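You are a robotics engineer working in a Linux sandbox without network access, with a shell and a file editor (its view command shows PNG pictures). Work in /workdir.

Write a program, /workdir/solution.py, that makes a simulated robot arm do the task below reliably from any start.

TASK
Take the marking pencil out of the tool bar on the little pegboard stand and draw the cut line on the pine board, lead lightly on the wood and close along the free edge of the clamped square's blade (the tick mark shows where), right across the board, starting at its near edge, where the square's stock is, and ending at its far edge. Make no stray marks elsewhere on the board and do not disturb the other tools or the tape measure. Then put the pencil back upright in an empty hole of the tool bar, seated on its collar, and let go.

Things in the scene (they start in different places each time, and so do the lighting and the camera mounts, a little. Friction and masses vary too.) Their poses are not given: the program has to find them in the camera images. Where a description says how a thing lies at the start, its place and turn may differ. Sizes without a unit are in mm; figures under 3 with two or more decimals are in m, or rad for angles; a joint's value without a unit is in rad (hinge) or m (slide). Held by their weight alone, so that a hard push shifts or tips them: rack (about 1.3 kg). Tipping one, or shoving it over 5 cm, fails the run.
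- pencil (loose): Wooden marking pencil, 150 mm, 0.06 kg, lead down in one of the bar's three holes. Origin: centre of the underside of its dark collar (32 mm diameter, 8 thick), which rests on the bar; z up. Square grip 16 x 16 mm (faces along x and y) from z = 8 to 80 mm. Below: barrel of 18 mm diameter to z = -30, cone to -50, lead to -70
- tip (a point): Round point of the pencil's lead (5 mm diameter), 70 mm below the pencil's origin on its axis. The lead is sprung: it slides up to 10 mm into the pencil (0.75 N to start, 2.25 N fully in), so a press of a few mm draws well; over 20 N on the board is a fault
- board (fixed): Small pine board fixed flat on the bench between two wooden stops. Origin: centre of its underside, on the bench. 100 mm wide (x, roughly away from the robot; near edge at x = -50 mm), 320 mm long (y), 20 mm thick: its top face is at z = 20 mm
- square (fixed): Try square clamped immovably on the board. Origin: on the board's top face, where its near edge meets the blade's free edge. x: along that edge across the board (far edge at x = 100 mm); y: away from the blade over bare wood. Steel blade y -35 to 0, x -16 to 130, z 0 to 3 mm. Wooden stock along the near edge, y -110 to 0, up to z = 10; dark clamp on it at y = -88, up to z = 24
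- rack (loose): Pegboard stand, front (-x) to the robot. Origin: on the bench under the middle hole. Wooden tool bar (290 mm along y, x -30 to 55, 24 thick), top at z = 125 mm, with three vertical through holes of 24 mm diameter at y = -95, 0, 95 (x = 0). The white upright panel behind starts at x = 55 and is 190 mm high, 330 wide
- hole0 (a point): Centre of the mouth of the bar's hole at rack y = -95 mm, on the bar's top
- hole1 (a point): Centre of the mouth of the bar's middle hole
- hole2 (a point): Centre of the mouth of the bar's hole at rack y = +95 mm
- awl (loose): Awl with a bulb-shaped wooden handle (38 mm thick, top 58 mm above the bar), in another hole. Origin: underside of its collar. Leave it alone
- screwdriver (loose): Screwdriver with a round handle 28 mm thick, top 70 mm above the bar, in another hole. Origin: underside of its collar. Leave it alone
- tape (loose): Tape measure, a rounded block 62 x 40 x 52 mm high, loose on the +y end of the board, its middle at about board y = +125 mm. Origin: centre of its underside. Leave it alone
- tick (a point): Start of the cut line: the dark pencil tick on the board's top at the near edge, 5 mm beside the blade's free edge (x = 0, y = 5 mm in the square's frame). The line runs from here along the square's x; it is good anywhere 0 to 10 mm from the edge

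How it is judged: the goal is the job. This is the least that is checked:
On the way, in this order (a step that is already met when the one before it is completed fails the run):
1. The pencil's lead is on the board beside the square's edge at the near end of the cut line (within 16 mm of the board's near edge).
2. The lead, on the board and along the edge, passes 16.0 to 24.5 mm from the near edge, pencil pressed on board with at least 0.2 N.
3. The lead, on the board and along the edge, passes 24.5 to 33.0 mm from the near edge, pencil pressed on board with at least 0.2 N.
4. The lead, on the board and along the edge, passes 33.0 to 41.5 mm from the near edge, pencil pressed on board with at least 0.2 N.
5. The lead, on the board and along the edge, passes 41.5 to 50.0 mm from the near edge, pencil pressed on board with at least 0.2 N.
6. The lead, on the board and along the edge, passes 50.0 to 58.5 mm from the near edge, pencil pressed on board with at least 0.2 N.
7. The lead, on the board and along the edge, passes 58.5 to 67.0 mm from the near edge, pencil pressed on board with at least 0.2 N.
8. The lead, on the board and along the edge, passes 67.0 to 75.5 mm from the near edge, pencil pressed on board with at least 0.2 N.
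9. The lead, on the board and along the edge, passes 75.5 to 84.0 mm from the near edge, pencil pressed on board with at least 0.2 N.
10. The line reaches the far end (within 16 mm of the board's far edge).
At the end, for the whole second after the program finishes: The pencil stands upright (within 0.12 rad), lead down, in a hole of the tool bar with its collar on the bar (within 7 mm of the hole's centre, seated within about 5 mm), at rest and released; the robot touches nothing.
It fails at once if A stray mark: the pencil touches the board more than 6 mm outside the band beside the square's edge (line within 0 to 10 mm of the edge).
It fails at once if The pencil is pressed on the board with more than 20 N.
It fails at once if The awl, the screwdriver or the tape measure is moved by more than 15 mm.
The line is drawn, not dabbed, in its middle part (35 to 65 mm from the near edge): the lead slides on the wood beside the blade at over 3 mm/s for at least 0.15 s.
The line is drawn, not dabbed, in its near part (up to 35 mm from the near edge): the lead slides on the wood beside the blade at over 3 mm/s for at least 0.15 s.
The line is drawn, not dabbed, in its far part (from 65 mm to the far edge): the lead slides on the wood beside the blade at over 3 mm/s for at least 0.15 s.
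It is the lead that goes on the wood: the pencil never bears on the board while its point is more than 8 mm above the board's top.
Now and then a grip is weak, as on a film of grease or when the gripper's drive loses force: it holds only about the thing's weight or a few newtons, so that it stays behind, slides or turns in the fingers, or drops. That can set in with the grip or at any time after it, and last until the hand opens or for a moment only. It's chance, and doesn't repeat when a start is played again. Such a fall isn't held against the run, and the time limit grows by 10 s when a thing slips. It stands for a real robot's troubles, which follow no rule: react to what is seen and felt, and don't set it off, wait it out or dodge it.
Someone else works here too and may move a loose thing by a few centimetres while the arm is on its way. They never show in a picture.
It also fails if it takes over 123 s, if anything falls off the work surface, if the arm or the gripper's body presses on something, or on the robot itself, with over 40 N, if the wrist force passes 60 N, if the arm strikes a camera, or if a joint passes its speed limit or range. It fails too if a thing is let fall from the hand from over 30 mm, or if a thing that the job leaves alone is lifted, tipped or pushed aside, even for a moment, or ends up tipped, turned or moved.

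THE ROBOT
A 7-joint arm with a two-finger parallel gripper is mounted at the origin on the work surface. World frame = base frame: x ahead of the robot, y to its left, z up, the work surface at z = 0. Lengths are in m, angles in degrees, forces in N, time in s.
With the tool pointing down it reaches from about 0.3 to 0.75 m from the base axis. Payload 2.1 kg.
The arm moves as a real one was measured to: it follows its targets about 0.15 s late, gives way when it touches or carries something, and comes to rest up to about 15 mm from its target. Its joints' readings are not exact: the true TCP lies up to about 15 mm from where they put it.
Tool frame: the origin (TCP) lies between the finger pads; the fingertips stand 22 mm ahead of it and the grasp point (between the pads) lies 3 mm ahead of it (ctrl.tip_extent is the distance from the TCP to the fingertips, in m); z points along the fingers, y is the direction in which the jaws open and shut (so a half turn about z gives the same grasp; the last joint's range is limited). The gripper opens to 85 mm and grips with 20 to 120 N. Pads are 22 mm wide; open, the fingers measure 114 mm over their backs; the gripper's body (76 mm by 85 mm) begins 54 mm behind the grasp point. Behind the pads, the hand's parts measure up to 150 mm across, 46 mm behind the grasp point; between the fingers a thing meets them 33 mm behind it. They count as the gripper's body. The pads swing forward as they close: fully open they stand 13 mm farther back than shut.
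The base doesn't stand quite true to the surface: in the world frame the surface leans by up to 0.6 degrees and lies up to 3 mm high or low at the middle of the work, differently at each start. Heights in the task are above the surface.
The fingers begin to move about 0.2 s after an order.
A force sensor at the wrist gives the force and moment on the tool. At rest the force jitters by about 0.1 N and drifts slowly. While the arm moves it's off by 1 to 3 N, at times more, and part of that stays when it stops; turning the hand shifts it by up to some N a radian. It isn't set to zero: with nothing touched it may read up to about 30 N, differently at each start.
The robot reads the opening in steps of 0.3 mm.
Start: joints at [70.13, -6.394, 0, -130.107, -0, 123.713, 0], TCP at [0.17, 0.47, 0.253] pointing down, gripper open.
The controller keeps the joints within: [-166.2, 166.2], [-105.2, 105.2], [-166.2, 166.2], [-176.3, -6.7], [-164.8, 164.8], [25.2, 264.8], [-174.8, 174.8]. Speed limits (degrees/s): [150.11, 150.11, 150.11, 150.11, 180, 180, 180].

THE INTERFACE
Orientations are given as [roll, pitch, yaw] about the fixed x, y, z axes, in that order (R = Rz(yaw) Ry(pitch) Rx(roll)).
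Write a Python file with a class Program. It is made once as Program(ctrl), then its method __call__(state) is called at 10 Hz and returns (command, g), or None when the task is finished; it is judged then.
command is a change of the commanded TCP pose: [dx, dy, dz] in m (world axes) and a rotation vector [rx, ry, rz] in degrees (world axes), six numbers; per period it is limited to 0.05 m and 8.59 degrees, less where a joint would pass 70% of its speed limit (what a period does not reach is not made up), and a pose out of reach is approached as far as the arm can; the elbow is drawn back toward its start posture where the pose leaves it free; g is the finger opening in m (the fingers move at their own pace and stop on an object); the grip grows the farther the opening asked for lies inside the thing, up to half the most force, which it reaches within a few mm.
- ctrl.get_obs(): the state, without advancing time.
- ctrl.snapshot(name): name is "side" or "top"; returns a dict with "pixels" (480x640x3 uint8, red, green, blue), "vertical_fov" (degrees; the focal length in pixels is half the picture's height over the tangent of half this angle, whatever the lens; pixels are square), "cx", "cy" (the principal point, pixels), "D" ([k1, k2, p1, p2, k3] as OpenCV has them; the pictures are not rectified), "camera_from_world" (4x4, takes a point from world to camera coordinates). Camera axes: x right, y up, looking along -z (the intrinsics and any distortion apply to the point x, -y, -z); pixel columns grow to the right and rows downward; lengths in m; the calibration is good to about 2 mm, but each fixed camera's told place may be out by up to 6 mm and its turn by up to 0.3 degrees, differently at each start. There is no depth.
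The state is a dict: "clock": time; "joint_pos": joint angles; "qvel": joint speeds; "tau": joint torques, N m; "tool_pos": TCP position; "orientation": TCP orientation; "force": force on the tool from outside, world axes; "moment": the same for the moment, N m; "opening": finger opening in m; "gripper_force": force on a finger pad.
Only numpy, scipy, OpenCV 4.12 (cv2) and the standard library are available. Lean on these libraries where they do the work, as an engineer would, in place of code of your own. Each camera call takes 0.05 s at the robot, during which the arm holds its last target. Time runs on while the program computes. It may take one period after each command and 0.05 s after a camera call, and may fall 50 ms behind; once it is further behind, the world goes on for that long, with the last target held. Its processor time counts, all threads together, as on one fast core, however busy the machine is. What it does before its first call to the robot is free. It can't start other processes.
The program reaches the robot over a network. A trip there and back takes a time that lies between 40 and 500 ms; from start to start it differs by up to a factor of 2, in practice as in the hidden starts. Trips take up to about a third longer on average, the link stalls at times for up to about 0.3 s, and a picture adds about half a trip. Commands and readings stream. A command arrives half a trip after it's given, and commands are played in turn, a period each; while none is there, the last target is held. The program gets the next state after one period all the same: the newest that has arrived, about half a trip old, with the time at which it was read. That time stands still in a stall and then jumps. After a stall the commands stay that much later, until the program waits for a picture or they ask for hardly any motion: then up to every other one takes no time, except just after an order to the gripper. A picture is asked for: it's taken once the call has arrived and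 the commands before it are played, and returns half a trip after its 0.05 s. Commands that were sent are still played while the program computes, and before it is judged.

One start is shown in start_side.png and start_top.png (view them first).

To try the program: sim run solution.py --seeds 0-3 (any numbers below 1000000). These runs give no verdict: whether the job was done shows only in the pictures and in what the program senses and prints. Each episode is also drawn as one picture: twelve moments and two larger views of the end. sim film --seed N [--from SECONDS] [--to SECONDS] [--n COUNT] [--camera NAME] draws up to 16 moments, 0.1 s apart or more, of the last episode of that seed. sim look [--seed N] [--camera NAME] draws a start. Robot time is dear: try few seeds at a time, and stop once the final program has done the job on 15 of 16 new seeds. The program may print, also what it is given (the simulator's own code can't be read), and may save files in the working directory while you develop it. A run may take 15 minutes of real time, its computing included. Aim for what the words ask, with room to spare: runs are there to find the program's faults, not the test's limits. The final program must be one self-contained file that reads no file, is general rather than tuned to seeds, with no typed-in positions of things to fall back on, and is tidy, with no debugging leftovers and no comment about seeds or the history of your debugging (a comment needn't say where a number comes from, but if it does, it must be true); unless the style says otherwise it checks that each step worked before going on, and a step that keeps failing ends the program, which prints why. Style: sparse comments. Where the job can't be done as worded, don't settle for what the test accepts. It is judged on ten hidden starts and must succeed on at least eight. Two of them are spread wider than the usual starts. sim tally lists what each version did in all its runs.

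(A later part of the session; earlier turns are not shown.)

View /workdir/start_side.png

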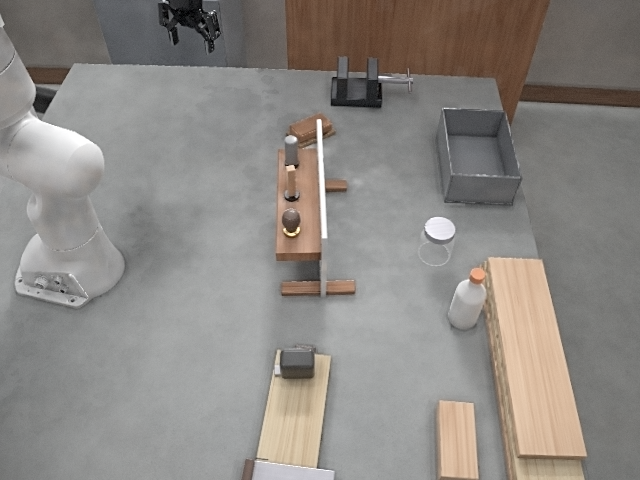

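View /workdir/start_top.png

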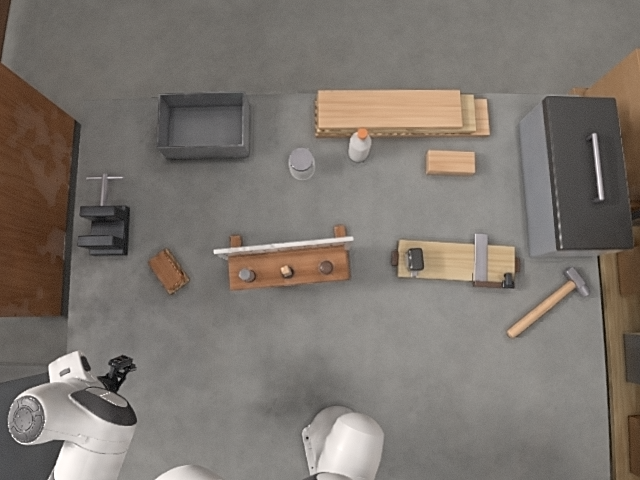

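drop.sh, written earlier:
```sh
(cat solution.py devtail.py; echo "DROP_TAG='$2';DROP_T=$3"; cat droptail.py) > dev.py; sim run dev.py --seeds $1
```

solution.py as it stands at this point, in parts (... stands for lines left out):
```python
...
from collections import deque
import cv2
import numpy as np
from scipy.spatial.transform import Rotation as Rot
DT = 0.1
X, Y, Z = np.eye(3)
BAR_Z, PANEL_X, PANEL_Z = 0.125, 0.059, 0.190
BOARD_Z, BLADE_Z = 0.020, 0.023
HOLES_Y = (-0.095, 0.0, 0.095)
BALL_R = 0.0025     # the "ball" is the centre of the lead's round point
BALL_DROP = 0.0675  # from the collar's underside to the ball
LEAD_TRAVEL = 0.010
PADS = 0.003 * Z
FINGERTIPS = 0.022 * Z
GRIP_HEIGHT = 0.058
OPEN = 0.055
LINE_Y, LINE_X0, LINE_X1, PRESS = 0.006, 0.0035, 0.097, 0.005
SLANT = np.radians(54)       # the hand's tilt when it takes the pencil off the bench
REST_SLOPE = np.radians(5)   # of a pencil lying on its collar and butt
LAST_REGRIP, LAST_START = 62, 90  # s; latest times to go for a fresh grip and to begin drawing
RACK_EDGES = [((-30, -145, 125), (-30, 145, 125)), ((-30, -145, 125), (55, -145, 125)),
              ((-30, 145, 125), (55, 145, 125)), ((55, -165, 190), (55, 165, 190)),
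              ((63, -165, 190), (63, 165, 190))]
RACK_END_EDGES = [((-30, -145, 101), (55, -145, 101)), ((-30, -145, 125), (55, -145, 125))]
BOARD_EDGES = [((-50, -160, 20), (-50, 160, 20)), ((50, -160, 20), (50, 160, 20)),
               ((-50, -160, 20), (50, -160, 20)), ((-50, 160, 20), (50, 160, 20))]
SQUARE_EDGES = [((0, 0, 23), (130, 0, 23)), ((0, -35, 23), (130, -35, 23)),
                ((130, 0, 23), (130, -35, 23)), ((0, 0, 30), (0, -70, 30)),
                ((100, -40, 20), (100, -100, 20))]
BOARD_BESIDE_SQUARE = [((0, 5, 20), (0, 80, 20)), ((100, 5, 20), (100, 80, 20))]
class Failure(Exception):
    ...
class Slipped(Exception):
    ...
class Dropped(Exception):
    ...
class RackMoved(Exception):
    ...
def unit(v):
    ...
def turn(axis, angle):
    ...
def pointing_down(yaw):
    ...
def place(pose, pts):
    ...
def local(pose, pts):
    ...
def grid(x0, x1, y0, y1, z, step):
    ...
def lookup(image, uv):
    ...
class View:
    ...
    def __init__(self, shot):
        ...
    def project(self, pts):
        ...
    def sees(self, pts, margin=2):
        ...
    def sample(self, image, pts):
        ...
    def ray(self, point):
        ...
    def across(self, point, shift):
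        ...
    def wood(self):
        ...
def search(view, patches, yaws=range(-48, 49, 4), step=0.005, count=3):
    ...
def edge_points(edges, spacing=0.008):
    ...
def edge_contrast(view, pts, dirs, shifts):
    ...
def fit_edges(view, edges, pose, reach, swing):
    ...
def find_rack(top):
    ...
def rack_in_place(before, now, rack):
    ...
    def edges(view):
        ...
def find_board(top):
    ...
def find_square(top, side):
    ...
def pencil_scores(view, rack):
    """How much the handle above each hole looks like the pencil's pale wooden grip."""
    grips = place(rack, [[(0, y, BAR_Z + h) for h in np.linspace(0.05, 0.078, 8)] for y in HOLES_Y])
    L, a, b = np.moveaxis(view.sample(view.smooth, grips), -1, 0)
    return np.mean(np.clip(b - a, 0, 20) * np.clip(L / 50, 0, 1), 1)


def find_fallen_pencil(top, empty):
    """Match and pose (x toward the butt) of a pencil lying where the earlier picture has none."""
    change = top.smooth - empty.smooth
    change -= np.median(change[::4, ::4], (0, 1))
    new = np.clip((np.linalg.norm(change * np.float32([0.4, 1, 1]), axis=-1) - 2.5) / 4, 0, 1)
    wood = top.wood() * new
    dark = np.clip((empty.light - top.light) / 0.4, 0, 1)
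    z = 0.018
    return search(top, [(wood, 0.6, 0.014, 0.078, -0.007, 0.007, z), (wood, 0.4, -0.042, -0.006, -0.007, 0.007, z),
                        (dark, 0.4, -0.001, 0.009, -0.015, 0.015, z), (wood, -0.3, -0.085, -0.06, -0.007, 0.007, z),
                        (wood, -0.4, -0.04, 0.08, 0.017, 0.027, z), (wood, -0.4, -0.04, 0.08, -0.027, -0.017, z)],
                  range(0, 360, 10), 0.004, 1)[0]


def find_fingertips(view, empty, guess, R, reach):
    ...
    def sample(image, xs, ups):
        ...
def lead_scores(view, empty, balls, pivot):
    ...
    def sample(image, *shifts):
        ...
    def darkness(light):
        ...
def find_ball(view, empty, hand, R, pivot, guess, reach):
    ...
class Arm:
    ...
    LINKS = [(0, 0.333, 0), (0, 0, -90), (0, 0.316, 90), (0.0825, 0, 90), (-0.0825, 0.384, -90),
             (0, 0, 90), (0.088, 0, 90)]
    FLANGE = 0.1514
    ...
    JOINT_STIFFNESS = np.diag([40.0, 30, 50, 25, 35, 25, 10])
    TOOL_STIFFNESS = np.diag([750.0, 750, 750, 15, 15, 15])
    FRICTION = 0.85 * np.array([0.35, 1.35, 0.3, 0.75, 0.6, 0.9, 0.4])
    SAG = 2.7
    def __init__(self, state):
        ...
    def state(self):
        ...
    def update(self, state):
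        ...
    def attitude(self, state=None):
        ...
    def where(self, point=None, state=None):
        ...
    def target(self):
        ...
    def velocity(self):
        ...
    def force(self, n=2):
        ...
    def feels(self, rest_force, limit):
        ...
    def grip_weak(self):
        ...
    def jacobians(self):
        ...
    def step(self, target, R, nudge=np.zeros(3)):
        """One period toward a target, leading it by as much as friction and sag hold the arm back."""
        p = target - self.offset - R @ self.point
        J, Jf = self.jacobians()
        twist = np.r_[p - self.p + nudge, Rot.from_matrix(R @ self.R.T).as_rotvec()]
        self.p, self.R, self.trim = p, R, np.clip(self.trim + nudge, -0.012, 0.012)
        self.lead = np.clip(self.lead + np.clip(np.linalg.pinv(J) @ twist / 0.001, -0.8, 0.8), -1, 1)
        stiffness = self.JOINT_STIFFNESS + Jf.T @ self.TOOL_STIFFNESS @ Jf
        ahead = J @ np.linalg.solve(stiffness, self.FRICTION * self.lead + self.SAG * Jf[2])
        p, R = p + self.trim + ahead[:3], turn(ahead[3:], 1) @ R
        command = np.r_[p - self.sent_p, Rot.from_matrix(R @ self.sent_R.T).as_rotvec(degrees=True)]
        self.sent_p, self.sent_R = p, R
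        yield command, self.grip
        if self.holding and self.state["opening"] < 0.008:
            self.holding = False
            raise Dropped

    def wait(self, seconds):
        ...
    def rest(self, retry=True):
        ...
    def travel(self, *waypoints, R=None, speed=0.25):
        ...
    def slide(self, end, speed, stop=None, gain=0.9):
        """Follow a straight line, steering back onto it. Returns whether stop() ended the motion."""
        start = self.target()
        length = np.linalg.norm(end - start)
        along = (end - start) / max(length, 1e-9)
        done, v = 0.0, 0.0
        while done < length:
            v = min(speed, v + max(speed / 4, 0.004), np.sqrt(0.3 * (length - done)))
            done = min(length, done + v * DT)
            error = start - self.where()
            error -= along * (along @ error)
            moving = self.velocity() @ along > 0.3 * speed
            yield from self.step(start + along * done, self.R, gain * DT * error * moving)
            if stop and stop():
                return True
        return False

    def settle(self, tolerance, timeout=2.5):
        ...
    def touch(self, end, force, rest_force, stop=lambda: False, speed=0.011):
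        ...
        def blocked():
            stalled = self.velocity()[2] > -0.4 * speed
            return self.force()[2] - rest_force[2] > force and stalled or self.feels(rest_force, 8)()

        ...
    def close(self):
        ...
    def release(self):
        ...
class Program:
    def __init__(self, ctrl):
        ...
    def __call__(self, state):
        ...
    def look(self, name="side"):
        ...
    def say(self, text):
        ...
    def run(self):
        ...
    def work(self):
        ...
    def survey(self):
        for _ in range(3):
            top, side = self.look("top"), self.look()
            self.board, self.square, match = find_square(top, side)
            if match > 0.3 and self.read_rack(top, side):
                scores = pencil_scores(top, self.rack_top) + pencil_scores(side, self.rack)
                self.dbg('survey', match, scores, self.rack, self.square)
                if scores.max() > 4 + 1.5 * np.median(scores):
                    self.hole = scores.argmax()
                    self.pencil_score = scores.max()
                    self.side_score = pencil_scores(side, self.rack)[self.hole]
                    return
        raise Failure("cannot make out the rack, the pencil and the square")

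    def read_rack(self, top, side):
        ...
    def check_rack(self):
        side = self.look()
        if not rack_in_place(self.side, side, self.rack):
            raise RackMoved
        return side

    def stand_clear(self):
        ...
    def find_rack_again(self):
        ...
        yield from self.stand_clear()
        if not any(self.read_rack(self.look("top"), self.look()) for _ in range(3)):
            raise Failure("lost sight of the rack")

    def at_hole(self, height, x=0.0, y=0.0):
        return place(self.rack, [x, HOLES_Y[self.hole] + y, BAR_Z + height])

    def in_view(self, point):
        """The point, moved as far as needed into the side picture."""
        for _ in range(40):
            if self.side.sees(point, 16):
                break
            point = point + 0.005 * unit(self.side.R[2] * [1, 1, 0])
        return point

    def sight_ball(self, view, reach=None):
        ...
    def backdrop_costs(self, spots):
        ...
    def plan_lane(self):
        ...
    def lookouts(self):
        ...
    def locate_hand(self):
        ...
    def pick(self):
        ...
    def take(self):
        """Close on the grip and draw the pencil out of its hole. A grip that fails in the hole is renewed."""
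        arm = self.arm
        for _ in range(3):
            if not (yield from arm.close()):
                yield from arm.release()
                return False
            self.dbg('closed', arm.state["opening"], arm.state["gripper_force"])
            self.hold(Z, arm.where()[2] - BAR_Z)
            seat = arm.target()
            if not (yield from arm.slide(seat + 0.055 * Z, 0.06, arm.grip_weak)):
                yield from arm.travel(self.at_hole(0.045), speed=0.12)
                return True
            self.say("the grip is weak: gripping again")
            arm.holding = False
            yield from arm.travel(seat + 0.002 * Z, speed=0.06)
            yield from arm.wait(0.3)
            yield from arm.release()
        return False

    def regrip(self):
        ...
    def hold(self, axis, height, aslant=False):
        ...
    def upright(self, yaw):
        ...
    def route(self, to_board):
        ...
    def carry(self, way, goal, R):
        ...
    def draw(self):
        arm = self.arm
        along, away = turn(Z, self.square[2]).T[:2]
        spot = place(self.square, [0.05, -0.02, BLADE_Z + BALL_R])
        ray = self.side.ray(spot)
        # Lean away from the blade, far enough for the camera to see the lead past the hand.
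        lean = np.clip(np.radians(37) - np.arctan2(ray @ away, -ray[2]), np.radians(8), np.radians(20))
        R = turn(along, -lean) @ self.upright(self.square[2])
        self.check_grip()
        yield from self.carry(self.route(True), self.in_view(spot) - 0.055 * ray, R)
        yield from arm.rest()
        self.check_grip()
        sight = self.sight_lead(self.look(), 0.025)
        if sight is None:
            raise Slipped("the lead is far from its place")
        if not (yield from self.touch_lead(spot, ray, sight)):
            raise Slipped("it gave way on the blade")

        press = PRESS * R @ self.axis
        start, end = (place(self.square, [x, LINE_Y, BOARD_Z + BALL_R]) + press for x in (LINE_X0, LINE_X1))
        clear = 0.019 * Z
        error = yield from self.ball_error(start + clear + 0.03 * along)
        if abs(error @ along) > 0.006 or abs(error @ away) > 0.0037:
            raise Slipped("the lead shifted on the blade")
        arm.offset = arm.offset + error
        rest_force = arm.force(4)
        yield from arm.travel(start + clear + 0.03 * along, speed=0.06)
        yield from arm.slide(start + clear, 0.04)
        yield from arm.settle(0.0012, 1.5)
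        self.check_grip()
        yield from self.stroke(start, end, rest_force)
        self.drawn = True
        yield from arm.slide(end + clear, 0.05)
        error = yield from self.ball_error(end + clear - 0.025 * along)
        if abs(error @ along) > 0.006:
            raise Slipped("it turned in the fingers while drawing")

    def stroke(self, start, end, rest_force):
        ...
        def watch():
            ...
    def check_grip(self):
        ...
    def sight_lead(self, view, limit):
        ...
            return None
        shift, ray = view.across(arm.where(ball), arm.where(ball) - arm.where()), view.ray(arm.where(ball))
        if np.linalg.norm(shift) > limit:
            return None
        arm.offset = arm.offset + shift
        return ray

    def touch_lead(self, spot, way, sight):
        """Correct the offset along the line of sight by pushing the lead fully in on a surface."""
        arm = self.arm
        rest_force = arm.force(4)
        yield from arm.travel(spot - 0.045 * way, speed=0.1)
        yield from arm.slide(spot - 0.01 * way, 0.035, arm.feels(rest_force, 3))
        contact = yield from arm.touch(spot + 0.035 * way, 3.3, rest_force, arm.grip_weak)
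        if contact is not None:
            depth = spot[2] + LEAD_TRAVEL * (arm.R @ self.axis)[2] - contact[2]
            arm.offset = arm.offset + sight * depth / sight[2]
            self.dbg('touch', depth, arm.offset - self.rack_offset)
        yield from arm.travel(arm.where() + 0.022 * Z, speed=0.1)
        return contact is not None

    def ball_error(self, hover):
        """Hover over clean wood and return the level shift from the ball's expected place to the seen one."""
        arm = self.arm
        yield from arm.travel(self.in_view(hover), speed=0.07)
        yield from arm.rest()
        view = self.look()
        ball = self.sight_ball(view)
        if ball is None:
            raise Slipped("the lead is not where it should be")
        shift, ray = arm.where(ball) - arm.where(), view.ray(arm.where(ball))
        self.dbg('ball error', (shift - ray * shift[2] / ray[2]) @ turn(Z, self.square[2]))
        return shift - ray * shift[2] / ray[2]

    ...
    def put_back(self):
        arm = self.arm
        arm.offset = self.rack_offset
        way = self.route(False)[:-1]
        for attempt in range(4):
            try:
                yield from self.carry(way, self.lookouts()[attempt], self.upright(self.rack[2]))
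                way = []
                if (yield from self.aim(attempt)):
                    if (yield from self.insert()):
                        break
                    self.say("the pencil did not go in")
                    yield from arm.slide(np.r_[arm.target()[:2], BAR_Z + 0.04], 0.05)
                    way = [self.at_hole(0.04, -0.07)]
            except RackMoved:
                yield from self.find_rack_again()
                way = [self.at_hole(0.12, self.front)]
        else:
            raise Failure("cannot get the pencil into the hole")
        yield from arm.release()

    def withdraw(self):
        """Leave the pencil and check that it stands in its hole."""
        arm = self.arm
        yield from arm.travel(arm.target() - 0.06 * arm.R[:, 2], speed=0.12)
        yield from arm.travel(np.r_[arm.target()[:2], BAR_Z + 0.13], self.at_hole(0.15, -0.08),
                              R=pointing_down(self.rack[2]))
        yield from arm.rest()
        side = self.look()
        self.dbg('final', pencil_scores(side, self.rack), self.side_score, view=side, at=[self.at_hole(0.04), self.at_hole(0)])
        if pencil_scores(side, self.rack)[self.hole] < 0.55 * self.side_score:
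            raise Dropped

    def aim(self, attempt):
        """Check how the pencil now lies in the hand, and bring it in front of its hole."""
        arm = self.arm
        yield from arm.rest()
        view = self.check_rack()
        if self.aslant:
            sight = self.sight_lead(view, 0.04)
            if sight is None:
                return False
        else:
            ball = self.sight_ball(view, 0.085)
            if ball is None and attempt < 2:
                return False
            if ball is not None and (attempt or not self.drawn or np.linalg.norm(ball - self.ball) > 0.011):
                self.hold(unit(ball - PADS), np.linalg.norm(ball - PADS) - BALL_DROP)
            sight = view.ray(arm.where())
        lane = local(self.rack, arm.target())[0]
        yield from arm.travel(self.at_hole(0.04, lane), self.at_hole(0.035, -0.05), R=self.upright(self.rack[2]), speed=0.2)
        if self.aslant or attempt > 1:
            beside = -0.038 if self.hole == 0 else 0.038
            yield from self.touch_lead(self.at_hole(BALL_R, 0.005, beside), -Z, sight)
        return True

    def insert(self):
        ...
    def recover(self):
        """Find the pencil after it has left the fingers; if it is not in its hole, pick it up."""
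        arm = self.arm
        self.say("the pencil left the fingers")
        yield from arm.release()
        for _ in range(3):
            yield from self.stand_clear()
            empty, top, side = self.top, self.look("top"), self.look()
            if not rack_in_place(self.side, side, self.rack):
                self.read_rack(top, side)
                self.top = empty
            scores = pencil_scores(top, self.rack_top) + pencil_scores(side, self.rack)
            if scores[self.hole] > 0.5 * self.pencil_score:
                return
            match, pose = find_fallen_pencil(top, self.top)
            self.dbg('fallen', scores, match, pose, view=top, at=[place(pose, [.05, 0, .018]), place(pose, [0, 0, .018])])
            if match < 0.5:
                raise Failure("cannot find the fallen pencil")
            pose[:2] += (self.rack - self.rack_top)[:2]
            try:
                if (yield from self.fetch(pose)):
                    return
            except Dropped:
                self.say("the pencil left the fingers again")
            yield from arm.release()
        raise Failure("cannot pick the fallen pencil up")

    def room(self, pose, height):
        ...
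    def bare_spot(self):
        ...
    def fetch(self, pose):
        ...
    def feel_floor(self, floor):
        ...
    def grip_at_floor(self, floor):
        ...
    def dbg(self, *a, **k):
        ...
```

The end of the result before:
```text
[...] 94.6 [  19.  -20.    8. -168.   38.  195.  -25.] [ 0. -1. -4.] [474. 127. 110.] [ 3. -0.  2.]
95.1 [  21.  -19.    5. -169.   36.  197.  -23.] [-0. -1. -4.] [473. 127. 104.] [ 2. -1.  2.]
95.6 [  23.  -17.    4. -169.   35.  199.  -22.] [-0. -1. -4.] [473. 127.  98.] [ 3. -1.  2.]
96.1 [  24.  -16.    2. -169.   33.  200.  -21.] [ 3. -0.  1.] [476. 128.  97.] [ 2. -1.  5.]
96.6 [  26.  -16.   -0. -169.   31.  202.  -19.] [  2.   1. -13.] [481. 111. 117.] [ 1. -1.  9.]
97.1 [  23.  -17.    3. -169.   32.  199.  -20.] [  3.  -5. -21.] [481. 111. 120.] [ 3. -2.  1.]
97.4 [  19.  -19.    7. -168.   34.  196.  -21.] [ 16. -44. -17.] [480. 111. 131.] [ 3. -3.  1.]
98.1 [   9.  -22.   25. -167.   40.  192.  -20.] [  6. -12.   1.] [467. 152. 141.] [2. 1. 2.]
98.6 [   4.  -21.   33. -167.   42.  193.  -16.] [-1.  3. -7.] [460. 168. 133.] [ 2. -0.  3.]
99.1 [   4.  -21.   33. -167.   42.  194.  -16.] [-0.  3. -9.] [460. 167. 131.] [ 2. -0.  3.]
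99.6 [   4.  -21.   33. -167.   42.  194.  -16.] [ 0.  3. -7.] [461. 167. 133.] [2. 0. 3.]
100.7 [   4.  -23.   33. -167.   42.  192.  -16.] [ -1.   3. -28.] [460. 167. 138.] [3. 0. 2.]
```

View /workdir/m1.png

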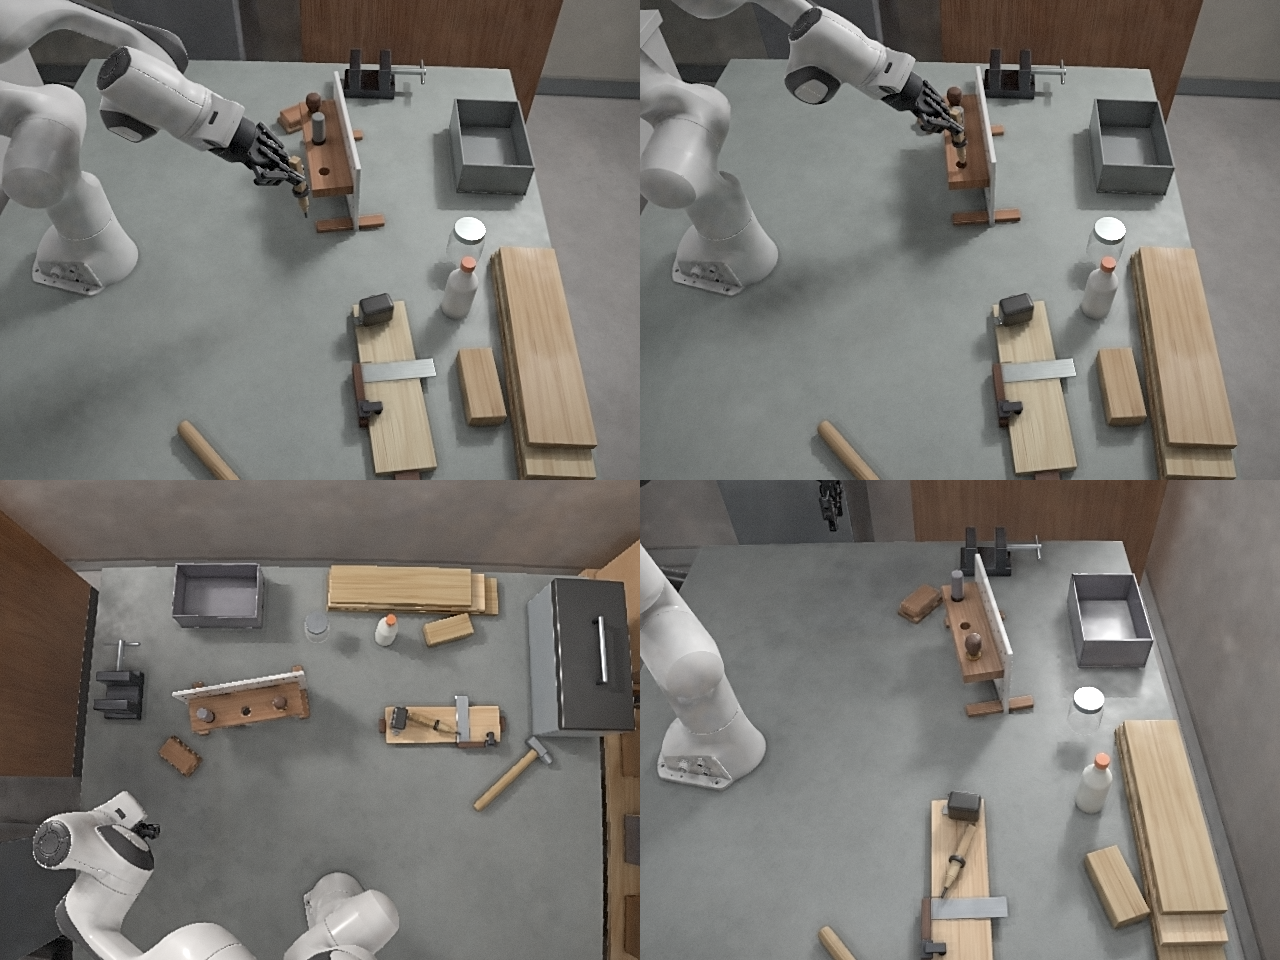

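```bash
cd /workdir; python3 - <<'E'
s=open('solution.py').read()
def rep(a,b,n=1):
    global s
    assert s.count(a)>=1,a
    s=s.replace(a,b)
def between(a,b,new):
    global s
    i=s.index(a); j=s.index(b,i); s=s[:i]+new+s[j:]
rep("def find_fallen_pencil(",'''def hole_portrait(view, mouth):
    """The colours of the upright strip in which a pencil standing in this hole would show."""
    across = unit(np.cross(view.ray(mouth), Z))
    strip = grid(-0.022, 0.023, -0.015, 0.07, 0, 0.001) @ [across, Z, Z]
    return view.sample(view.smooth, mouth + strip) * np.float32([1, 2, 2])


def likeness(portrait, reference):
    return cv2.matchTemplate(portrait, reference[5:-5, 6:-6], cv2.TM_CCOEFF_NORMED).max()


def find_fallen_pencil(''')
between("                    self.pencil_score =","                    return\n","                    self.portrait = hole_portrait(side, self.at_hole(0))\n")
between("        side = self.look()\n        self.dbg('final'","            raise Dropped","        if not self.pencil_in_hole(self.look()):\n")
rep('''            scores = pencil_scores(top, self.rack_top) + pencil_scores(side, self.rack)
            if scores[self.hole] > 0.5 * self.pencil_score:
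''','''            if self.pencil_in_hole(side):
''')
rep("self.dbg('fallen', scores, match","self.dbg('fallen', match")
rep("    def in_view(",'''    def pencil_in_hole(self, side):
        match = likeness(hole_portrait(side, self.at_hole(0)), self.portrait)
        self.dbg('final', match, view=side, at=[self.at_hole(0.04), self.at_hole(0)])
        return match > 0.7

    def in_view(''')
rep('''        arm.offset = self.rack_offset
        way = self.route(False)''','''        if not self.aslant:
            arm.offset = self.rack_offset
        way = self.route(False)''')
between("            beside = -0.038","        return True","            yield from self.touch_lead(self.at_hole(BALL_R) + 0.027 * unit(sight * [1, 1, 0]), sight)\n")
rep("self.touch_lead(spot, ray, sight)","self.touch_lead(spot, ray)")
rep('''        sight = self.sight_lead(self.look(), 0.025)
        if sight is None:''','''        if self.sight_lead(self.look(), 0.04 if self.aslant else 0.028) is None:''')
between("    def touch_lead(","    def ball_error(",'''    def touch_lead(self, spot, ray):
        """Correct the offset along the line of sight by following that line until the lead is pushed fully in."""
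        arm = self.arm
        rest_force = arm.force(4)
        yield from arm.travel(spot - 0.045 * ray, speed=0.1)
        yield from arm.slide(spot - 0.01 * ray, 0.035, arm.feels(rest_force, 3))
        contact = yield from arm.touch(spot + 0.045 * ray, 3.3, rest_force, arm.grip_weak)
        if contact is not None:
            depth = spot[2] + LEAD_TRAVEL * (arm.R @ self.axis)[2] - contact[2]
            arm.offset = arm.offset + ray * depth / ray[2]
            self.dbg('touch', depth, arm.offset - self.rack_offset)
        yield from arm.travel(arm.where() + 0.022 * Z, speed=0.1)
        return contact is not None

''')
rep("            stalled = self.velocity()[2] > -0.4 * speed","            stalled = self.velocity()[2] > -0.3 * speed")
open('solution.py','w').write(s)
E
cat > t6.py <<'E'
from solution import *
import pickle,glob
for f in sorted(glob.glob('data/r_*')):
    d=pickle.load(open(f,'rb'))
    if d['rack'] is None: continue
    e=View(d['S'][1][2]); r=d['rack']; h=pencil_scores(e,r).argmax(); m=place(r,[0,HOLES_Y[h],BAR_Z]); ref=hole_portrait(e,m); out=[]
    for n,st,sh in d['S'][2:]:
        if n!='side': continue
        p=local(r,st['tool_pos'])
        if p[0]<-.055 and p[1]>-.35: out.append(('E' if .01<st['opening']<.03 else 'in')+f"{likeness(hole_portrait(View(sh),m),ref):.2f}")
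    print(f[7:13],h,*out)
E
OMP_NUM_THREADS=1 python3 t6.py
```

```text
0020be 2 E0.41 in0.82 E0.39 in0.83
6968a2 2 E0.40 in0.93
6aa53e 0 in0.54 E0.52 E0.41 E0.41
70217b 1 E0.46 E0.36 E0.50 in0.96
7a1bea 1 E0.36 in0.94
7e3482 2 E0.66 E0.67 in0.98
82168f 0 in0.63 E0.62 in0.97
926176 1 E0.62 in0.93
9ccc84 1 in0.69
a51396 2
af9ac0 2 E0.52 in0.93
b13ab1 1 E0.13 E0.52 in0.98
c36371 2 E0.44 E0.45 in0.98
c7d235 0 E0.64 in0.98
c7e123 1 in0.51
da59ee 0 E-0.18 E-0.18 E-0.16 E-0.18 E-0.17 E-0.17 E-0.18 in0.55
daa4d2 0 E0.47 in0.98
e18929 0 E0.57 E0.57 E0.58 E0.63 in0.94
e35a08 1 in-0.05 E-0.05 in0.94
e3f328 0 in1.00 E0.51 E0.47 E0.51 in0.98
e7d12c 0 E0.55 in0.98
ee06de 0 E0.52 in0.96
```

```bash
cd /workdir; sed -i 's/return match > 0.7$/return match > 0.76/' solution.py; sh drop.sh 18 closed 5.0; sh drop.sh 16 closed 2.6; sed -n '/^class Program/,$p' solution.py
```

```text
seed 18: ran (122.58 s, 2.48 s of it while the program computed)
  peaks (forces smoothed over 0.04 s; joint_speed as a share of its limit): {'wrist_N': 17.63, 'joint_speed': 0.71}
  printed:
         0.0 survey 0.554 [ 4.7 23.8  0. ] [495.2 264.6 186.1] [ 437.3 -315.2   33.6]
         5.4 fingers [-7.3  7.   7.9] 1.014
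         9.3 offset [-6.3 25.1 -6.9]
        15.4 closed 0.015 58.906
    [ 21.3 s] the pencil left the fingers
        26.7 final 0.509
        26.7 fallen 1.077 [ 0.5 -0.3  1.2]
        36.5 floor [ 470.6 -274.2   14.4]
        52.1 floor [323.6 302.8   4. ]
        63.3 ball [-4.5  0.   4.5] 2.005
        70.2 touch 0.013 [-0.4 -8.4 12.2]
        72.7 ball [ 2.1  0.  -3.3] 1.652
        72.7 ball error [-0.5  2.5  0. ]
        79.1 stroke [ 4.   4.7 18.3]
        86.7 stroke end [1.3 1.4 1.7 1.9 2. ] [99.3  4.4 17.4]
        89.1 ball [-1.3  0.   0.5] 1.807
        89.1 ball error [-0.7 -0.8  0. ]
        97.5 ball [-6.5  0.  -1.5] 1.769
       104.6 touch 0.003 [ -6.4 -11.8  13.5]
       111.8 seat [2.1 1.2 0.7] [-4.2 -0.2  4.8]
       115.9 final 0.615
    [115.9 s] the pencil left the fingers
       119.7 final 0.956
    [119.7 s] done: the line is drawn and the pencil is back in the bar
    ID c7e123
seed 18 drawn, picture: /workdir/pics/film_36_18.png
1 run
seed 16: stopped at 133.01 s: out of time (133.01 s, 2.43 s of it while the program computed)
  peaks (forces smoothed over 0.04 s; joint_speed as a share of its limit): {'wrist_N': 36.82, 'joint_speed': 0.72}
  printed:
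         0.0 survey 0.487 [21.4  2.2  3.9] [442.8 257.6 192.8] [ 554.  -222.   156.2]
         5.1 fingers [-6.   1.   1.3] 1.096
         9.3 offset [-6.2  9.2 -5.6]
        15.7 closed 0.015 58.466
    [ 19.3 s] the pencil left the fingers
        23.8 final 0.660
        23.8 fallen 1.340 [0.2 0.2 2.6]
        32.7 floor [265.6 154.7  -5.5]
        47.0 floor [352.4 -98.9  23. ]
        54.6 final 0.651
        54.6 fallen 1.359 [ 0.4 -0.2  1.9]
        63.6 floor [ 346.8 -118.6   -4. ]
        76.5 floor [ 363.  -166.4    5.4]
        87.0 ball [ 0.3  0.  -2.5] 2.337
        93.0 touch 0.007 [-1.8 -2.6  7.8]
        95.2 ball [ 0.1  0.  -1.7] 2.234
        95.2 ball error [-0.8  1.   0. ]
       101.9 stroke [ 4.1  4.1 18.8]
       109.4 stroke end [1.1 1.3 1.6 1.9 2. ] [98.6  5.2 17.5]
       111.6 ball [-0.1  0.  -0.1] 2.276
       111.6 ball error [-0.1  0.   0. ]
       117.6 ball [-7.9  0.   1.5] 1.536
       124.6 touch 0.005 [ -6.1 -10.6  10.3]
       132.8 seat [0.7 1.4 1. ] [-1.3  2.2  3.7]
seed 16 drawn, picture: /workdir/pics/film_37_16.png
1 run
class Program:
    def __init__(self, ctrl):
        self.ctrl = ctrl
        self.arm = None
        self.rack_offset = None
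        self.drawn = False

    def __call__(self, state):
        if self.arm is None:
            self.arm = Arm(state)
            self.home = np.array(state["tool_pos"])
            self.job = self.run()
        self.arm.update(state)
        return next(self.job, None)

    def look(self, name="side"):
        return View(self.ctrl.snapshot(name))

    def say(self, text):
        print(f"[{self.arm.state['clock']:5.1f} s] {text}")

    def run(self):
        try:
            self.survey()
            for _ in range(7):
                try:
                    yield from self.work()
                except RackMoved:
                    yield from self.find_rack_again()
                    self.rack_offset = None
                except Dropped:
                    yield from self.recover()
                if self.drawn and not self.arm.holding:
                    self.say("done: the line is drawn and the pencil is back in the bar")
                    return
            raise Failure("the pencil keeps slipping or the rack keeps moving")
        except Failure as why:
            self.say(f"giving up: {why}")

    def work(self):
        arm = self.arm
        if not arm.holding:
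            if arm.state["clock"] > LAST_START:
                raise Failure("no time is left to draw the line")
            yield from self.pick()
        if not self.drawn:
            try:
                yield from self.draw()
            except Slipped as why:
                self.drawn = False
                self.say(f"the pencil slipped: {why}")
                yield from arm.slide(arm.target() + 0.02 * Z, 0.03)
                if LAST_REGRIP < arm.state["clock"] < LAST_START and not arm.grip_weak():
                    return
        yield from self.put_back()
        if self.drawn or not (yield from self.regrip()):
            yield from self.withdraw()

    # -- finding things

    def survey(self):
        for _ in range(3):
            top, side = self.look("top"), self.look()
            self.board, self.square, match = find_square(top, side)
            if match > 0.3 and self.read_rack(top, side):
                scores = pencil_scores(top, self.rack_top) + pencil_scores(side, self.rack)
                self.dbg('survey', match, scores, self.rack, self.square)
                if scores.max() > 4 + 1.5 * np.median(scores):
                    self.hole = scores.argmax()
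                    self.portrait = hole_portrait(side, self.at_hole(0))
                    return
        raise Failure("cannot make out the rack, the pencil and the square")

    def read_rack(self, top, side):
        self.rack_top, top_match = find_rack(top)
        self.rack, side_match = fit_edges(side, RACK_EDGES + RACK_END_EDGES, self.rack_top, 0.024, 0.015)
        self.top, self.side = top, side
        self.plan_lane()
        return min(top_match, side_match) > 0.3

    def check_rack(self):
        side = self.look()
        if not rack_in_place(self.side, side, self.rack):
            raise RackMoved
        return side

    def stand_clear(self):
        """Rise, and swing back toward the start, out of the cameras' way."""
        arm = self.arm
        x, y, z = arm.target()
        yield from arm.travel([x, y, max(z, 0.27)])
        yield from arm.travel([0.42, np.clip(y, -0.1, 0.3), 0.27], [self.home[0] + 0.04, self.home[1], 0.27],
                              R=pointing_down(0), speed=0.35)
        yield from arm.rest()

    def find_rack_again(self):
        self.say("the rack has been moved")
        yield from self.stand_clear()
        if not any(self.read_rack(self.look("top"), self.look()) for _ in range(3)):
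            raise Failure("lost sight of the rack")

    def at_hole(self, height, x=0.0, y=0.0):
        return place(self.rack, [x, HOLES_Y[self.hole] + y, BAR_Z + height])

    def pencil_in_hole(self, side):
        match = likeness(hole_portrait(side, self.at_hole(0)), self.portrait)
        self.dbg('final', match, view=side, at=[self.at_hole(0.04), self.at_hole(0)])
        return match > 0.76

    def in_view(self, point):
        """The point, moved as far as needed into the side picture."""
        for _ in range(40):
            if self.side.sees(point, 16):
                break
            point = point + 0.005 * unit(self.side.R[2] * [1, 1, 0])
        return point

    def sight_ball(self, view, reach=None):
        """The ball's place in the hand as this picture has it, or None if it is not seen."""
        arm = self.arm
        for r, least in [(0.016, 0.6)] + [(reach, 0.7)] * (reach is not None):
            ball, match = find_ball(view, self.side, arm.where(np.zeros(3)), arm.attitude(), self.pivot, self.ball, r)
            self.dbg('ball', ball - self.ball, match, view=view, at=[arm.where(self.ball), arm.where(ball)])
            if match > least and np.abs(ball - self.ball).max() < r - 0.002:
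                return ball
        return None

    def backdrop_costs(self, spots):
        """How dark and how cluttered the side picture is behind each spot."""
        patch = grid(-0.03, 0.031, -0.04, 0.041, 0, 0.004).reshape(-1, 3)
        lab = self.side.sample(self.side.smooth, spots[:, None] + patch)
        return np.clip((45 - lab[..., 0]) / 15, 0, 1).mean(1), np.linalg.norm(lab.std(1), axis=-1) / 10

    def plan_lane(self):
        """Lay out the way in front of the rack: well away from it, yet not too near the base."""
        self.end = np.sign(local(self.rack, [*self.square[:2], 0])[1])
        ys = np.linspace(-0.2, 0.2, 9)
        self.front = next((x for x in (-0.13, -0.115, -0.1, -0.085)
                           if np.linalg.norm(place(self.rack, [(x, y, 0) for y in ys]), axis=1).min() > 0.33), -0.07)

    def lookouts(self):
        """Spots in front of the rack, best first, where the lead shows against plain bench."""
        x = -0.06 if self.aslant else self.front
        spots = np.array([self.at_hole(0.04, x, self.end * y) for y in np.arange(0, 0.2, 0.025)])
        return spots[np.argsort(sum(self.backdrop_costs(spots)) + 0.04 * np.arange(len(spots)))]

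    # -- taking the pencil

    def locate_hand(self):
        """Find the hand's offset at the rack by sighting the shut fingers and touching the panel's top."""
        arm = self.arm
        arm.grip, arm.point = 0.0, FINGERTIPS
        ys = np.linspace(-0.12, 0.12, 9)
        spots = place(self.rack, [(PANEL_X, y, PANEL_Z + 0.032) for y in ys])
        spots = spots[np.argsort(self.backdrop_costs(spots)[0] + 1.5 * np.abs(ys - HOLES_Y[self.hole]))]
        ray = self.side.ray(spots[0])
        way = [np.r_[arm.target()[:2], max(arm.target()[2], 0.24)], spots[0] + [-0.06, 0, 0.035], spots[0] + 0.03 * Z]
        yield from arm.travel(*way, R=pointing_down(np.arctan2(-ray[0], ray[1])), speed=0.3)
        for spot in spots[:3]:
            yield from arm.travel(spot, speed=0.1)
            yield from arm.rest()
            side = self.check_rack()
            shift, match = find_fingertips(side, self.side, arm.where(), arm.attitude(), 0.026)
            self.dbg('fingers', shift, match, view=side, at=[arm.where(), arm.where() + shift])
            if match < 0.55:
                continue
            arm.offset = arm.offset + shift
            ray, rest_force = side.ray(arm.where()), arm.force(4)
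            yield from arm.travel(spot - 0.01 * Z, speed=0.05)
            contact = yield from arm.touch(spot - 0.055 * Z, 2.0, rest_force)
            if contact is not None:
                arm.offset = arm.offset + ray * (PANEL_Z - contact[2]) / ray[2]
            yield from arm.travel(np.r_[arm.target()[:2], spot[2] + 0.005], speed=0.1)
            if contact is not None and np.linalg.norm(arm.offset) < 0.036:
                self.rack_offset = arm.offset
                self.dbg('offset', arm.offset)
                return
            arm.offset = np.zeros(3)
        raise Failure("cannot locate the hand at the rack")

    def pick(self):
        arm = self.arm
        for _ in range(3):
            if self.rack_offset is None:
                yield from self.locate_hand()
            arm.point, arm.grip, arm.offset = PADS, OPEN, self.rack_offset
            above = self.at_hole(0.113)
            if np.linalg.norm(arm.target() - above) > 0.15:
                yield from arm.travel(above + 0.02 * Z, R=pointing_down(self.rack[2]))
            yield from arm.travel(above, R=pointing_down(self.rack[2]), speed=0.15)
            yield from arm.rest()
            self.check_rack()
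            bump = arm.feels(arm.force(4), 3.5)
            if ((yield from arm.slide(self.at_hole(0.085), 0.025, bump))
                    or (yield from arm.slide(self.at_hole(GRIP_HEIGHT), 0.04, bump))):
                self.say("the fingers met something on the way down")
            else:
                yield from arm.settle(0.002, 1.5)
                self.check_rack()
                if (yield from self.take()):
                    return
            yield from arm.travel(above + 0.02 * Z)
            self.rack_offset = None
        raise Failure("cannot get hold of the pencil")

    def take(self):
        """Close on the grip and draw the pencil out of its hole. A grip that fails in the hole is renewed."""
        arm = self.arm
        for _ in range(3):
            if not (yield from arm.close()):
                yield from arm.release()
                return False
            self.dbg('closed', arm.state["opening"], arm.state["gripper_force"])
            self.hold(Z, arm.where()[2] - BAR_Z)
            seat = arm.target()
            if not (yield from arm.slide(seat + 0.055 * Z, 0.06, arm.grip_weak)):
                yield from arm.travel(self.at_hole(0.045), speed=0.12)
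                return True
            self.say("the grip is weak: gripping again")
            arm.holding = False
            yield from arm.travel(seat + 0.002 * Z, speed=0.06)
            yield from arm.wait(0.3)
            yield from arm.release()
        return False

    def regrip(self):
        """Take the pencil again just after setting it down, if the hand is well placed for that."""
        arm = self.arm
        if self.axis[2] < 0.98 or arm.state["clock"] > LAST_START:
            return False
        yield from arm.travel(self.at_hole(GRIP_HEIGHT), R=pointing_down(self.rack[2]), speed=0.05)
        yield from arm.settle(0.003, 1.0)
        return (yield from self.take())

    def hold(self, axis, height, aslant=False):
        """Note how the pencil lies in the hand: its direction, and the grip's height above the collar's underside."""
        self.axis, self.aslant = axis, aslant
        self.pivot = FINGERTIPS if aslant else PADS
        self.arm.point = self.ball = self.pivot + (height + BALL_DROP) * axis

    def upright(self, yaw):
        """The hand's attitude that holds the pencil upright."""
        return pointing_down(yaw) @ turn(Y, -np.arctan2(self.axis[0], self.axis[2]))

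    def route(self, to_board):
        """The ball's way on from here: over bare bench in front of the rack, past its end, to above the blade."""
        way = np.array([self.at_hole(0.04, self.front), place(self.rack, [self.front, self.end * 0.2, 0.15]),
                        place(self.square, [0.04, -0.01, 0.13])])[::1 if to_board else -1]
        here = self.arm.target()
        way = way[np.linalg.norm(way - here, axis=1).argmin():]
        return [np.r_[here[:2], max(here[2], 0.13)], *way]

    def carry(self, way, goal, R):
        """Carry the pencil along a way. A hand aslant would fold the arm too far, so it stays upright until the end."""
        arm = self.arm
        if self.aslant and way:
            yield from arm.travel(way[0], R=pointing_down(self.rack[2]))
            yield from arm.travel(*way[1:], goal + 0.03 * Z)
            way = []
        yield from arm.travel(*way, goal, R=R)

    # -- drawing

    def draw(self):
        arm = self.arm
        along, away = turn(Z, self.square[2]).T[:2]
        spot = place(self.square, [0.05, -0.02, BLADE_Z + BALL_R])
        ray = self.side.ray(spot)
        # Lean away from the blade, far enough for the camera to see the lead past the hand.
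        lean = np.clip(np.radians(37) - np.arctan2(ray @ away, -ray[2]), np.radians(8), np.radians(20))
        R = turn(along, -lean) @ self.upright(self.square[2])
        self.check_grip()
        yield from self.carry(self.route(True), self.in_view(spot) - 0.055 * ray, R)
        yield from arm.rest()
        self.check_grip()
        if self.sight_lead(self.look(), 0.04 if self.aslant else 0.028) is None:
            raise Slipped("the lead is far from its place")
        if not (yield from self.touch_lead(spot, ray)):
            raise Slipped("it gave way on the blade")

        press = PRESS * R @ self.axis
        start, end = (place(self.square, [x, LINE_Y, BOARD_Z + BALL_R]) + press for x in (LINE_X0, LINE_X1))
        clear = 0.019 * Z
        error = yield from self.ball_error(start + clear + 0.03 * along)
        if abs(error @ along) > 0.006 or abs(error @ away) > 0.0037:
            raise Slipped("the lead shifted on the blade")
        arm.offset = arm.offset + error
        rest_force = arm.force(4)
        yield from arm.travel(start + clear + 0.03 * along, speed=0.06)
        yield from arm.slide(start + clear, 0.04)
        yield from arm.settle(0.0012, 1.5)
        self.check_grip()
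        yield from self.stroke(start, end, rest_force)
        self.drawn = True
        yield from arm.slide(end + clear, 0.05)
        error = yield from self.ball_error(end + clear - 0.025 * along)
        if abs(error @ along) > 0.006:
            raise Slipped("it turned in the fingers while drawing")

    def stroke(self, start, end, rest_force):
        arm = self.arm
        caught, presses = arm.feels(rest_force, 7), []

        def watch():
            presses.append(arm.force()[2] - rest_force[2])
            return caught() or arm.grip_weak()

        stopped = yield from arm.slide(start, 0.012, caught)
        yield from arm.rest()
        self.dbg('stroke', local(self.square, arm.where()))
        stopped = stopped or (yield from arm.slide(end, 0.014, watch))
        self.check_grip()
        if stopped:
            raise Slipped("the lead caught on the way")
        yield from arm.rest()
        self.dbg('stroke end', np.percentile(presses, [0, 10, 50, 90, 100]), local(self.square, arm.where()))
        if np.percentile(presses, 10) < 0.3:
            raise Slipped("the lead was not felt on the wood")

    def check_grip(self):
        if self.arm.grip_weak():
            raise Slipped("the grip has gone weak")

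    def sight_lead(self, view, limit):
        """Correct the offset across the line of sight. Returns that line, or None if the lead is not near."""
        arm = self.arm
        ball = self.sight_ball(view, 0.05)
        if ball is None:
            return None
        shift, ray = view.across(arm.where(ball), arm.where(ball) - arm.where()), view.ray(arm.where(ball))
        if np.linalg.norm(shift) > limit:
            return None
        arm.offset = arm.offset + shift
        return ray

    def touch_lead(self, spot, ray):
        """Correct the offset along the line of sight by following that line until the lead is pushed fully in."""
        arm = self.arm
        rest_force = arm.force(4)
        yield from arm.travel(spot - 0.045 * ray, speed=0.1)
        yield from arm.slide(spot - 0.01 * ray, 0.035, arm.feels(rest_force, 3))
        contact = yield from arm.touch(spot + 0.045 * ray, 3.3, rest_force, arm.grip_weak)
        if contact is not None:
            depth = spot[2] + LEAD_TRAVEL * (arm.R @ self.axis)[2] - contact[2]
            arm.offset = arm.offset + ray * depth / ray[2]
            self.dbg('touch', depth, arm.offset - self.rack_offset)
        yield from arm.travel(arm.where() + 0.022 * Z, speed=0.1)
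        return contact is not None

    def ball_error(self, hover):
        """Hover over clean wood and return the level shift from the ball's expected place to the seen one."""
        arm = self.arm
        yield from arm.travel(self.in_view(hover), speed=0.07)
        yield from arm.rest()
        view = self.look()
        ball = self.sight_ball(view)
        if ball is None:
            raise Slipped("the lead is not where it should be")
        shift, ray = arm.where(ball) - arm.where(), view.ray(arm.where(ball))
        self.dbg('ball error', (shift - ray * shift[2] / ray[2]) @ turn(Z, self.square[2]))
        return shift - ray * shift[2] / ray[2]

    # -- putting the pencil back

    def put_back(self):
        arm = self.arm
        if not self.aslant:
            arm.offset = self.rack_offset
        way = self.route(False)[:-1]
        for attempt in range(4):
            try:
                yield from self.carry(way, self.lookouts()[attempt], self.upright(self.rack[2]))
                way = []
                if (yield from self.aim(attempt)):
                    if (yield from self.insert()):
                        break
                    self.say("the pencil did not go in")
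                    yield from arm.slide(np.r_[arm.target()[:2], BAR_Z + 0.04], 0.05)
                    way = [self.at_hole(0.04, -0.07)]
            except RackMoved:
                yield from self.find_rack_again()
                way = [self.at_hole(0.12, self.front)]
        else:
            raise Failure("cannot get the pencil into the hole")
        yield from arm.release()

    def withdraw(self):
        """Leave the pencil and check that it stands in its hole."""
        arm = self.arm
        yield from arm.travel(arm.target() - 0.06 * arm.R[:, 2], speed=0.12)
        yield from arm.travel(np.r_[arm.target()[:2], BAR_Z + 0.13], self.at_hole(0.15, -0.08),
                              R=pointing_down(self.rack[2]))
        yield from arm.rest()
        if not self.pencil_in_hole(self.look()):
            raise Dropped

    def aim(self, attempt):
        """Check how the pencil now lies in the hand, and bring it in front of its hole."""
        arm = self.arm
        yield from arm.rest()
        view = self.check_rack()
        if self.aslant:
            sight = self.sight_lead(view, 0.04)
            if sight is None:
                return False
        else:
            ball = self.sight_ball(view, 0.085)
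            if ball is None and attempt < 2:
                return False
            if ball is not None and (attempt or not self.drawn or np.linalg.norm(ball - self.ball) > 0.011):
                self.hold(unit(ball - PADS), np.linalg.norm(ball - PADS) - BALL_DROP)
            sight = view.ray(arm.where())
        lane = local(self.rack, arm.target())[0]
        yield from arm.travel(self.at_hole(0.04, lane), self.at_hole(0.035, -0.05), R=self.upright(self.rack[2]), speed=0.2)
        if self.aslant or attempt > 1:
            yield from self.touch_lead(self.at_hole(BALL_R) + 0.027 * unit(sight * [1, 1, 0]), sight)
        return True

    def insert(self):
        arm = self.arm
        yield from arm.travel(self.at_hole(0.03), self.at_hole(0.015), speed=0.12)
        yield from arm.settle(0.003, 1.0)
        self.check_rack()
        rest_force = arm.force(4)
        if not (yield from arm.slide(self.at_hole(-0.012), 0.022, arm.feels(rest_force, 3))):
            yield from arm.slide(self.at_hole(0.009 - BALL_DROP), 0.035, arm.feels(rest_force, 4))
        contact = yield from arm.touch(self.at_hole(-0.014 - BALL_DROP), 2.0, rest_force)
        self.dbg('seat', contact is not None and local(self.rack, contact) - [0, HOLES_Y[self.hole], BAR_Z - BALL_DROP], arm.force() - rest_force)
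        return contact is None or contact[2] < BAR_Z - BALL_DROP + 0.01

    # -- after a drop

    def recover(self):
        """Find the pencil after it has left the fingers; if it is not in its hole, pick it up."""
        arm = self.arm
        self.say("the pencil left the fingers")
        yield from arm.release()
        for _ in range(3):
            yield from self.stand_clear()
            empty, top, side = self.top, self.look("top"), self.look()
            if not rack_in_place(self.side, side, self.rack):
                self.read_rack(top, side)
                self.top = empty
            if self.pencil_in_hole(side):
                return
            match, pose = find_fallen_pencil(top, self.top)
            self.dbg('fallen', match, pose, view=top, at=[place(pose, [.05, 0, .018]), place(pose, [0, 0, .018])])
            if match < 0.5:
                raise Failure("cannot find the fallen pencil")
            pose[:2] += (self.rack - self.rack_top)[:2]
            try:
                if (yield from self.fetch(pose)):
                    return
            except Dropped:
                self.say("the pencil left the fingers again")
            yield from arm.release()
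        raise Failure("cannot pick the fallen pencil up")

    def room(self, pose, height):
        """The open hand's margin to the rack, the tape and its reach when it takes the lying pencil at this height."""
        hand = place(pose, [(height, y, 0) for y in (-0.045, 0, 0.045)])
        x, y, _ = local(self.rack, hand).T
        rack = np.hypot(np.maximum(-0.035 - x, 0), np.maximum(np.abs(y) - 0.165, 0))
        tape = np.linalg.norm(hand - place(self.board, [0, 0.125, 0]), axis=1) - 0.025
        radius = np.linalg.norm(hand[1])
        return min(rack.min(), tape.min(), radius - 0.27, 0.8 - radius)

    def bare_spot(self):
        """A clear stretch of bench in front of the rack, at a comfortable reach."""
        spots = grid(-0.24, -0.15, -0.4, 0.4, 0, 0.02).reshape(-1, 3)
        patch = grid(-0.07, 0.071, -0.15, 0.151, 0, 0.01).reshape(-1, 3)
        clutter = self.top.sample(self.top.wood(), place(self.rack, spots[:, None] + patch)).mean(1)
        spots = place(self.rack, spots)
        return spots[np.argmin(2 * clutter + np.abs(np.linalg.norm(spots, axis=1) - 0.41) + 0.1 * np.abs(spots[:, 1]))]

    def fetch(self, pose):
        """Lift the lying pencil, lay it on bare bench, and grip it there aslant so that it can be held upright."""
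        arm = self.arm
        on_grip, on_barrel = 0.047, -0.022
        height = max((on_grip, on_barrel), key=lambda h: min(self.room(pose, h), 0.05))
        if self.room(pose, height) < 0.03:
            raise Failure("the pencil lies out of reach, or too close to the rack or the tape measure")
        grasp = place(pose, [height, 0, 0])
        floor = BOARD_Z * np.all(np.abs(local(self.board, grasp)[:2]) < [0.06, 0.17])
        bearing = np.arctan2(grasp[1], grasp[0])
        wrist = np.clip((pose[2] - bearing + np.pi) % (2 * np.pi) - np.pi, -2.9, 2.9)
        arm.point, arm.offset = FINGERTIPS, self.rack_offset
        yield from arm.travel([0.4, np.clip(grasp[1], -0.1, 0.3), 0.25], grasp + 0.24 * Z,
                              R=pointing_down(0.7 * (bearing + wrist)), speed=0.35)
        yield from arm.travel(grasp + (floor + 0.045) * Z, R=pointing_down(bearing + wrist))
        if not (yield from self.grip_at_floor(floor)):
            return False

        spot, heading = self.bare_spot(), self.rack[2] + np.copysign(np.pi / 2, wrist)
        aside = place(self.rack, np.minimum(local(self.rack, grasp), [-0.14, np.inf, 0]))
        yield from arm.travel(grasp + 0.1 * Z, aside + 0.1 * Z, speed=0.2)
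        yield from arm.travel(spot + 0.1 * Z, spot + 0.035 * Z, R=pointing_down(heading))
        if (yield from self.feel_floor(0.0)) is None:
            return False
        yield from arm.release()
        arm.point = FINGERTIPS
        spot = place([*spot[:2], heading], [on_grip - height, 0, 0])
        yield from arm.travel(np.r_[arm.target()[:2], 0.025], spot + 0.035 * Z,
                              R=pointing_down(heading) @ turn(Y, -SLANT), speed=0.1)
        if not (yield from self.grip_at_floor(0.006)):
            return False
        yield from arm.travel(spot + 0.12 * Z, speed=0.2)
        yield from arm.travel(spot + 0.24 * Z, R=pointing_down(self.rack[2]))
        self.hold(turn(Y, SLANT - REST_SLOPE) @ -X, on_grip, aslant=True)
        return True

    def feel_floor(self, floor):
        """Lower the fingertips until they meet a floor expected at this height. Returns their place, or None."""
        arm = self.arm
        yield from arm.rest()
        xy, rest_force = arm.target()[:2], arm.force(4)
        yield from arm.slide(np.r_[xy, floor + 0.012], 0.04, arm.feels(rest_force, 4))
        return (yield from arm.touch(np.r_[xy, floor - 0.03], 2.0, rest_force, speed=0.014))

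    def grip_at_floor(self, floor):
        contact = yield from self.feel_floor(floor)
        self.dbg('floor', contact)
        if contact is None:
            return False
        yield from self.arm.travel(contact + 0.006 * Z, speed=0.05)  # the pads swing forward as they close
        return (yield from self.arm.close())

    def dbg(self, *a, **k):
        pass
```

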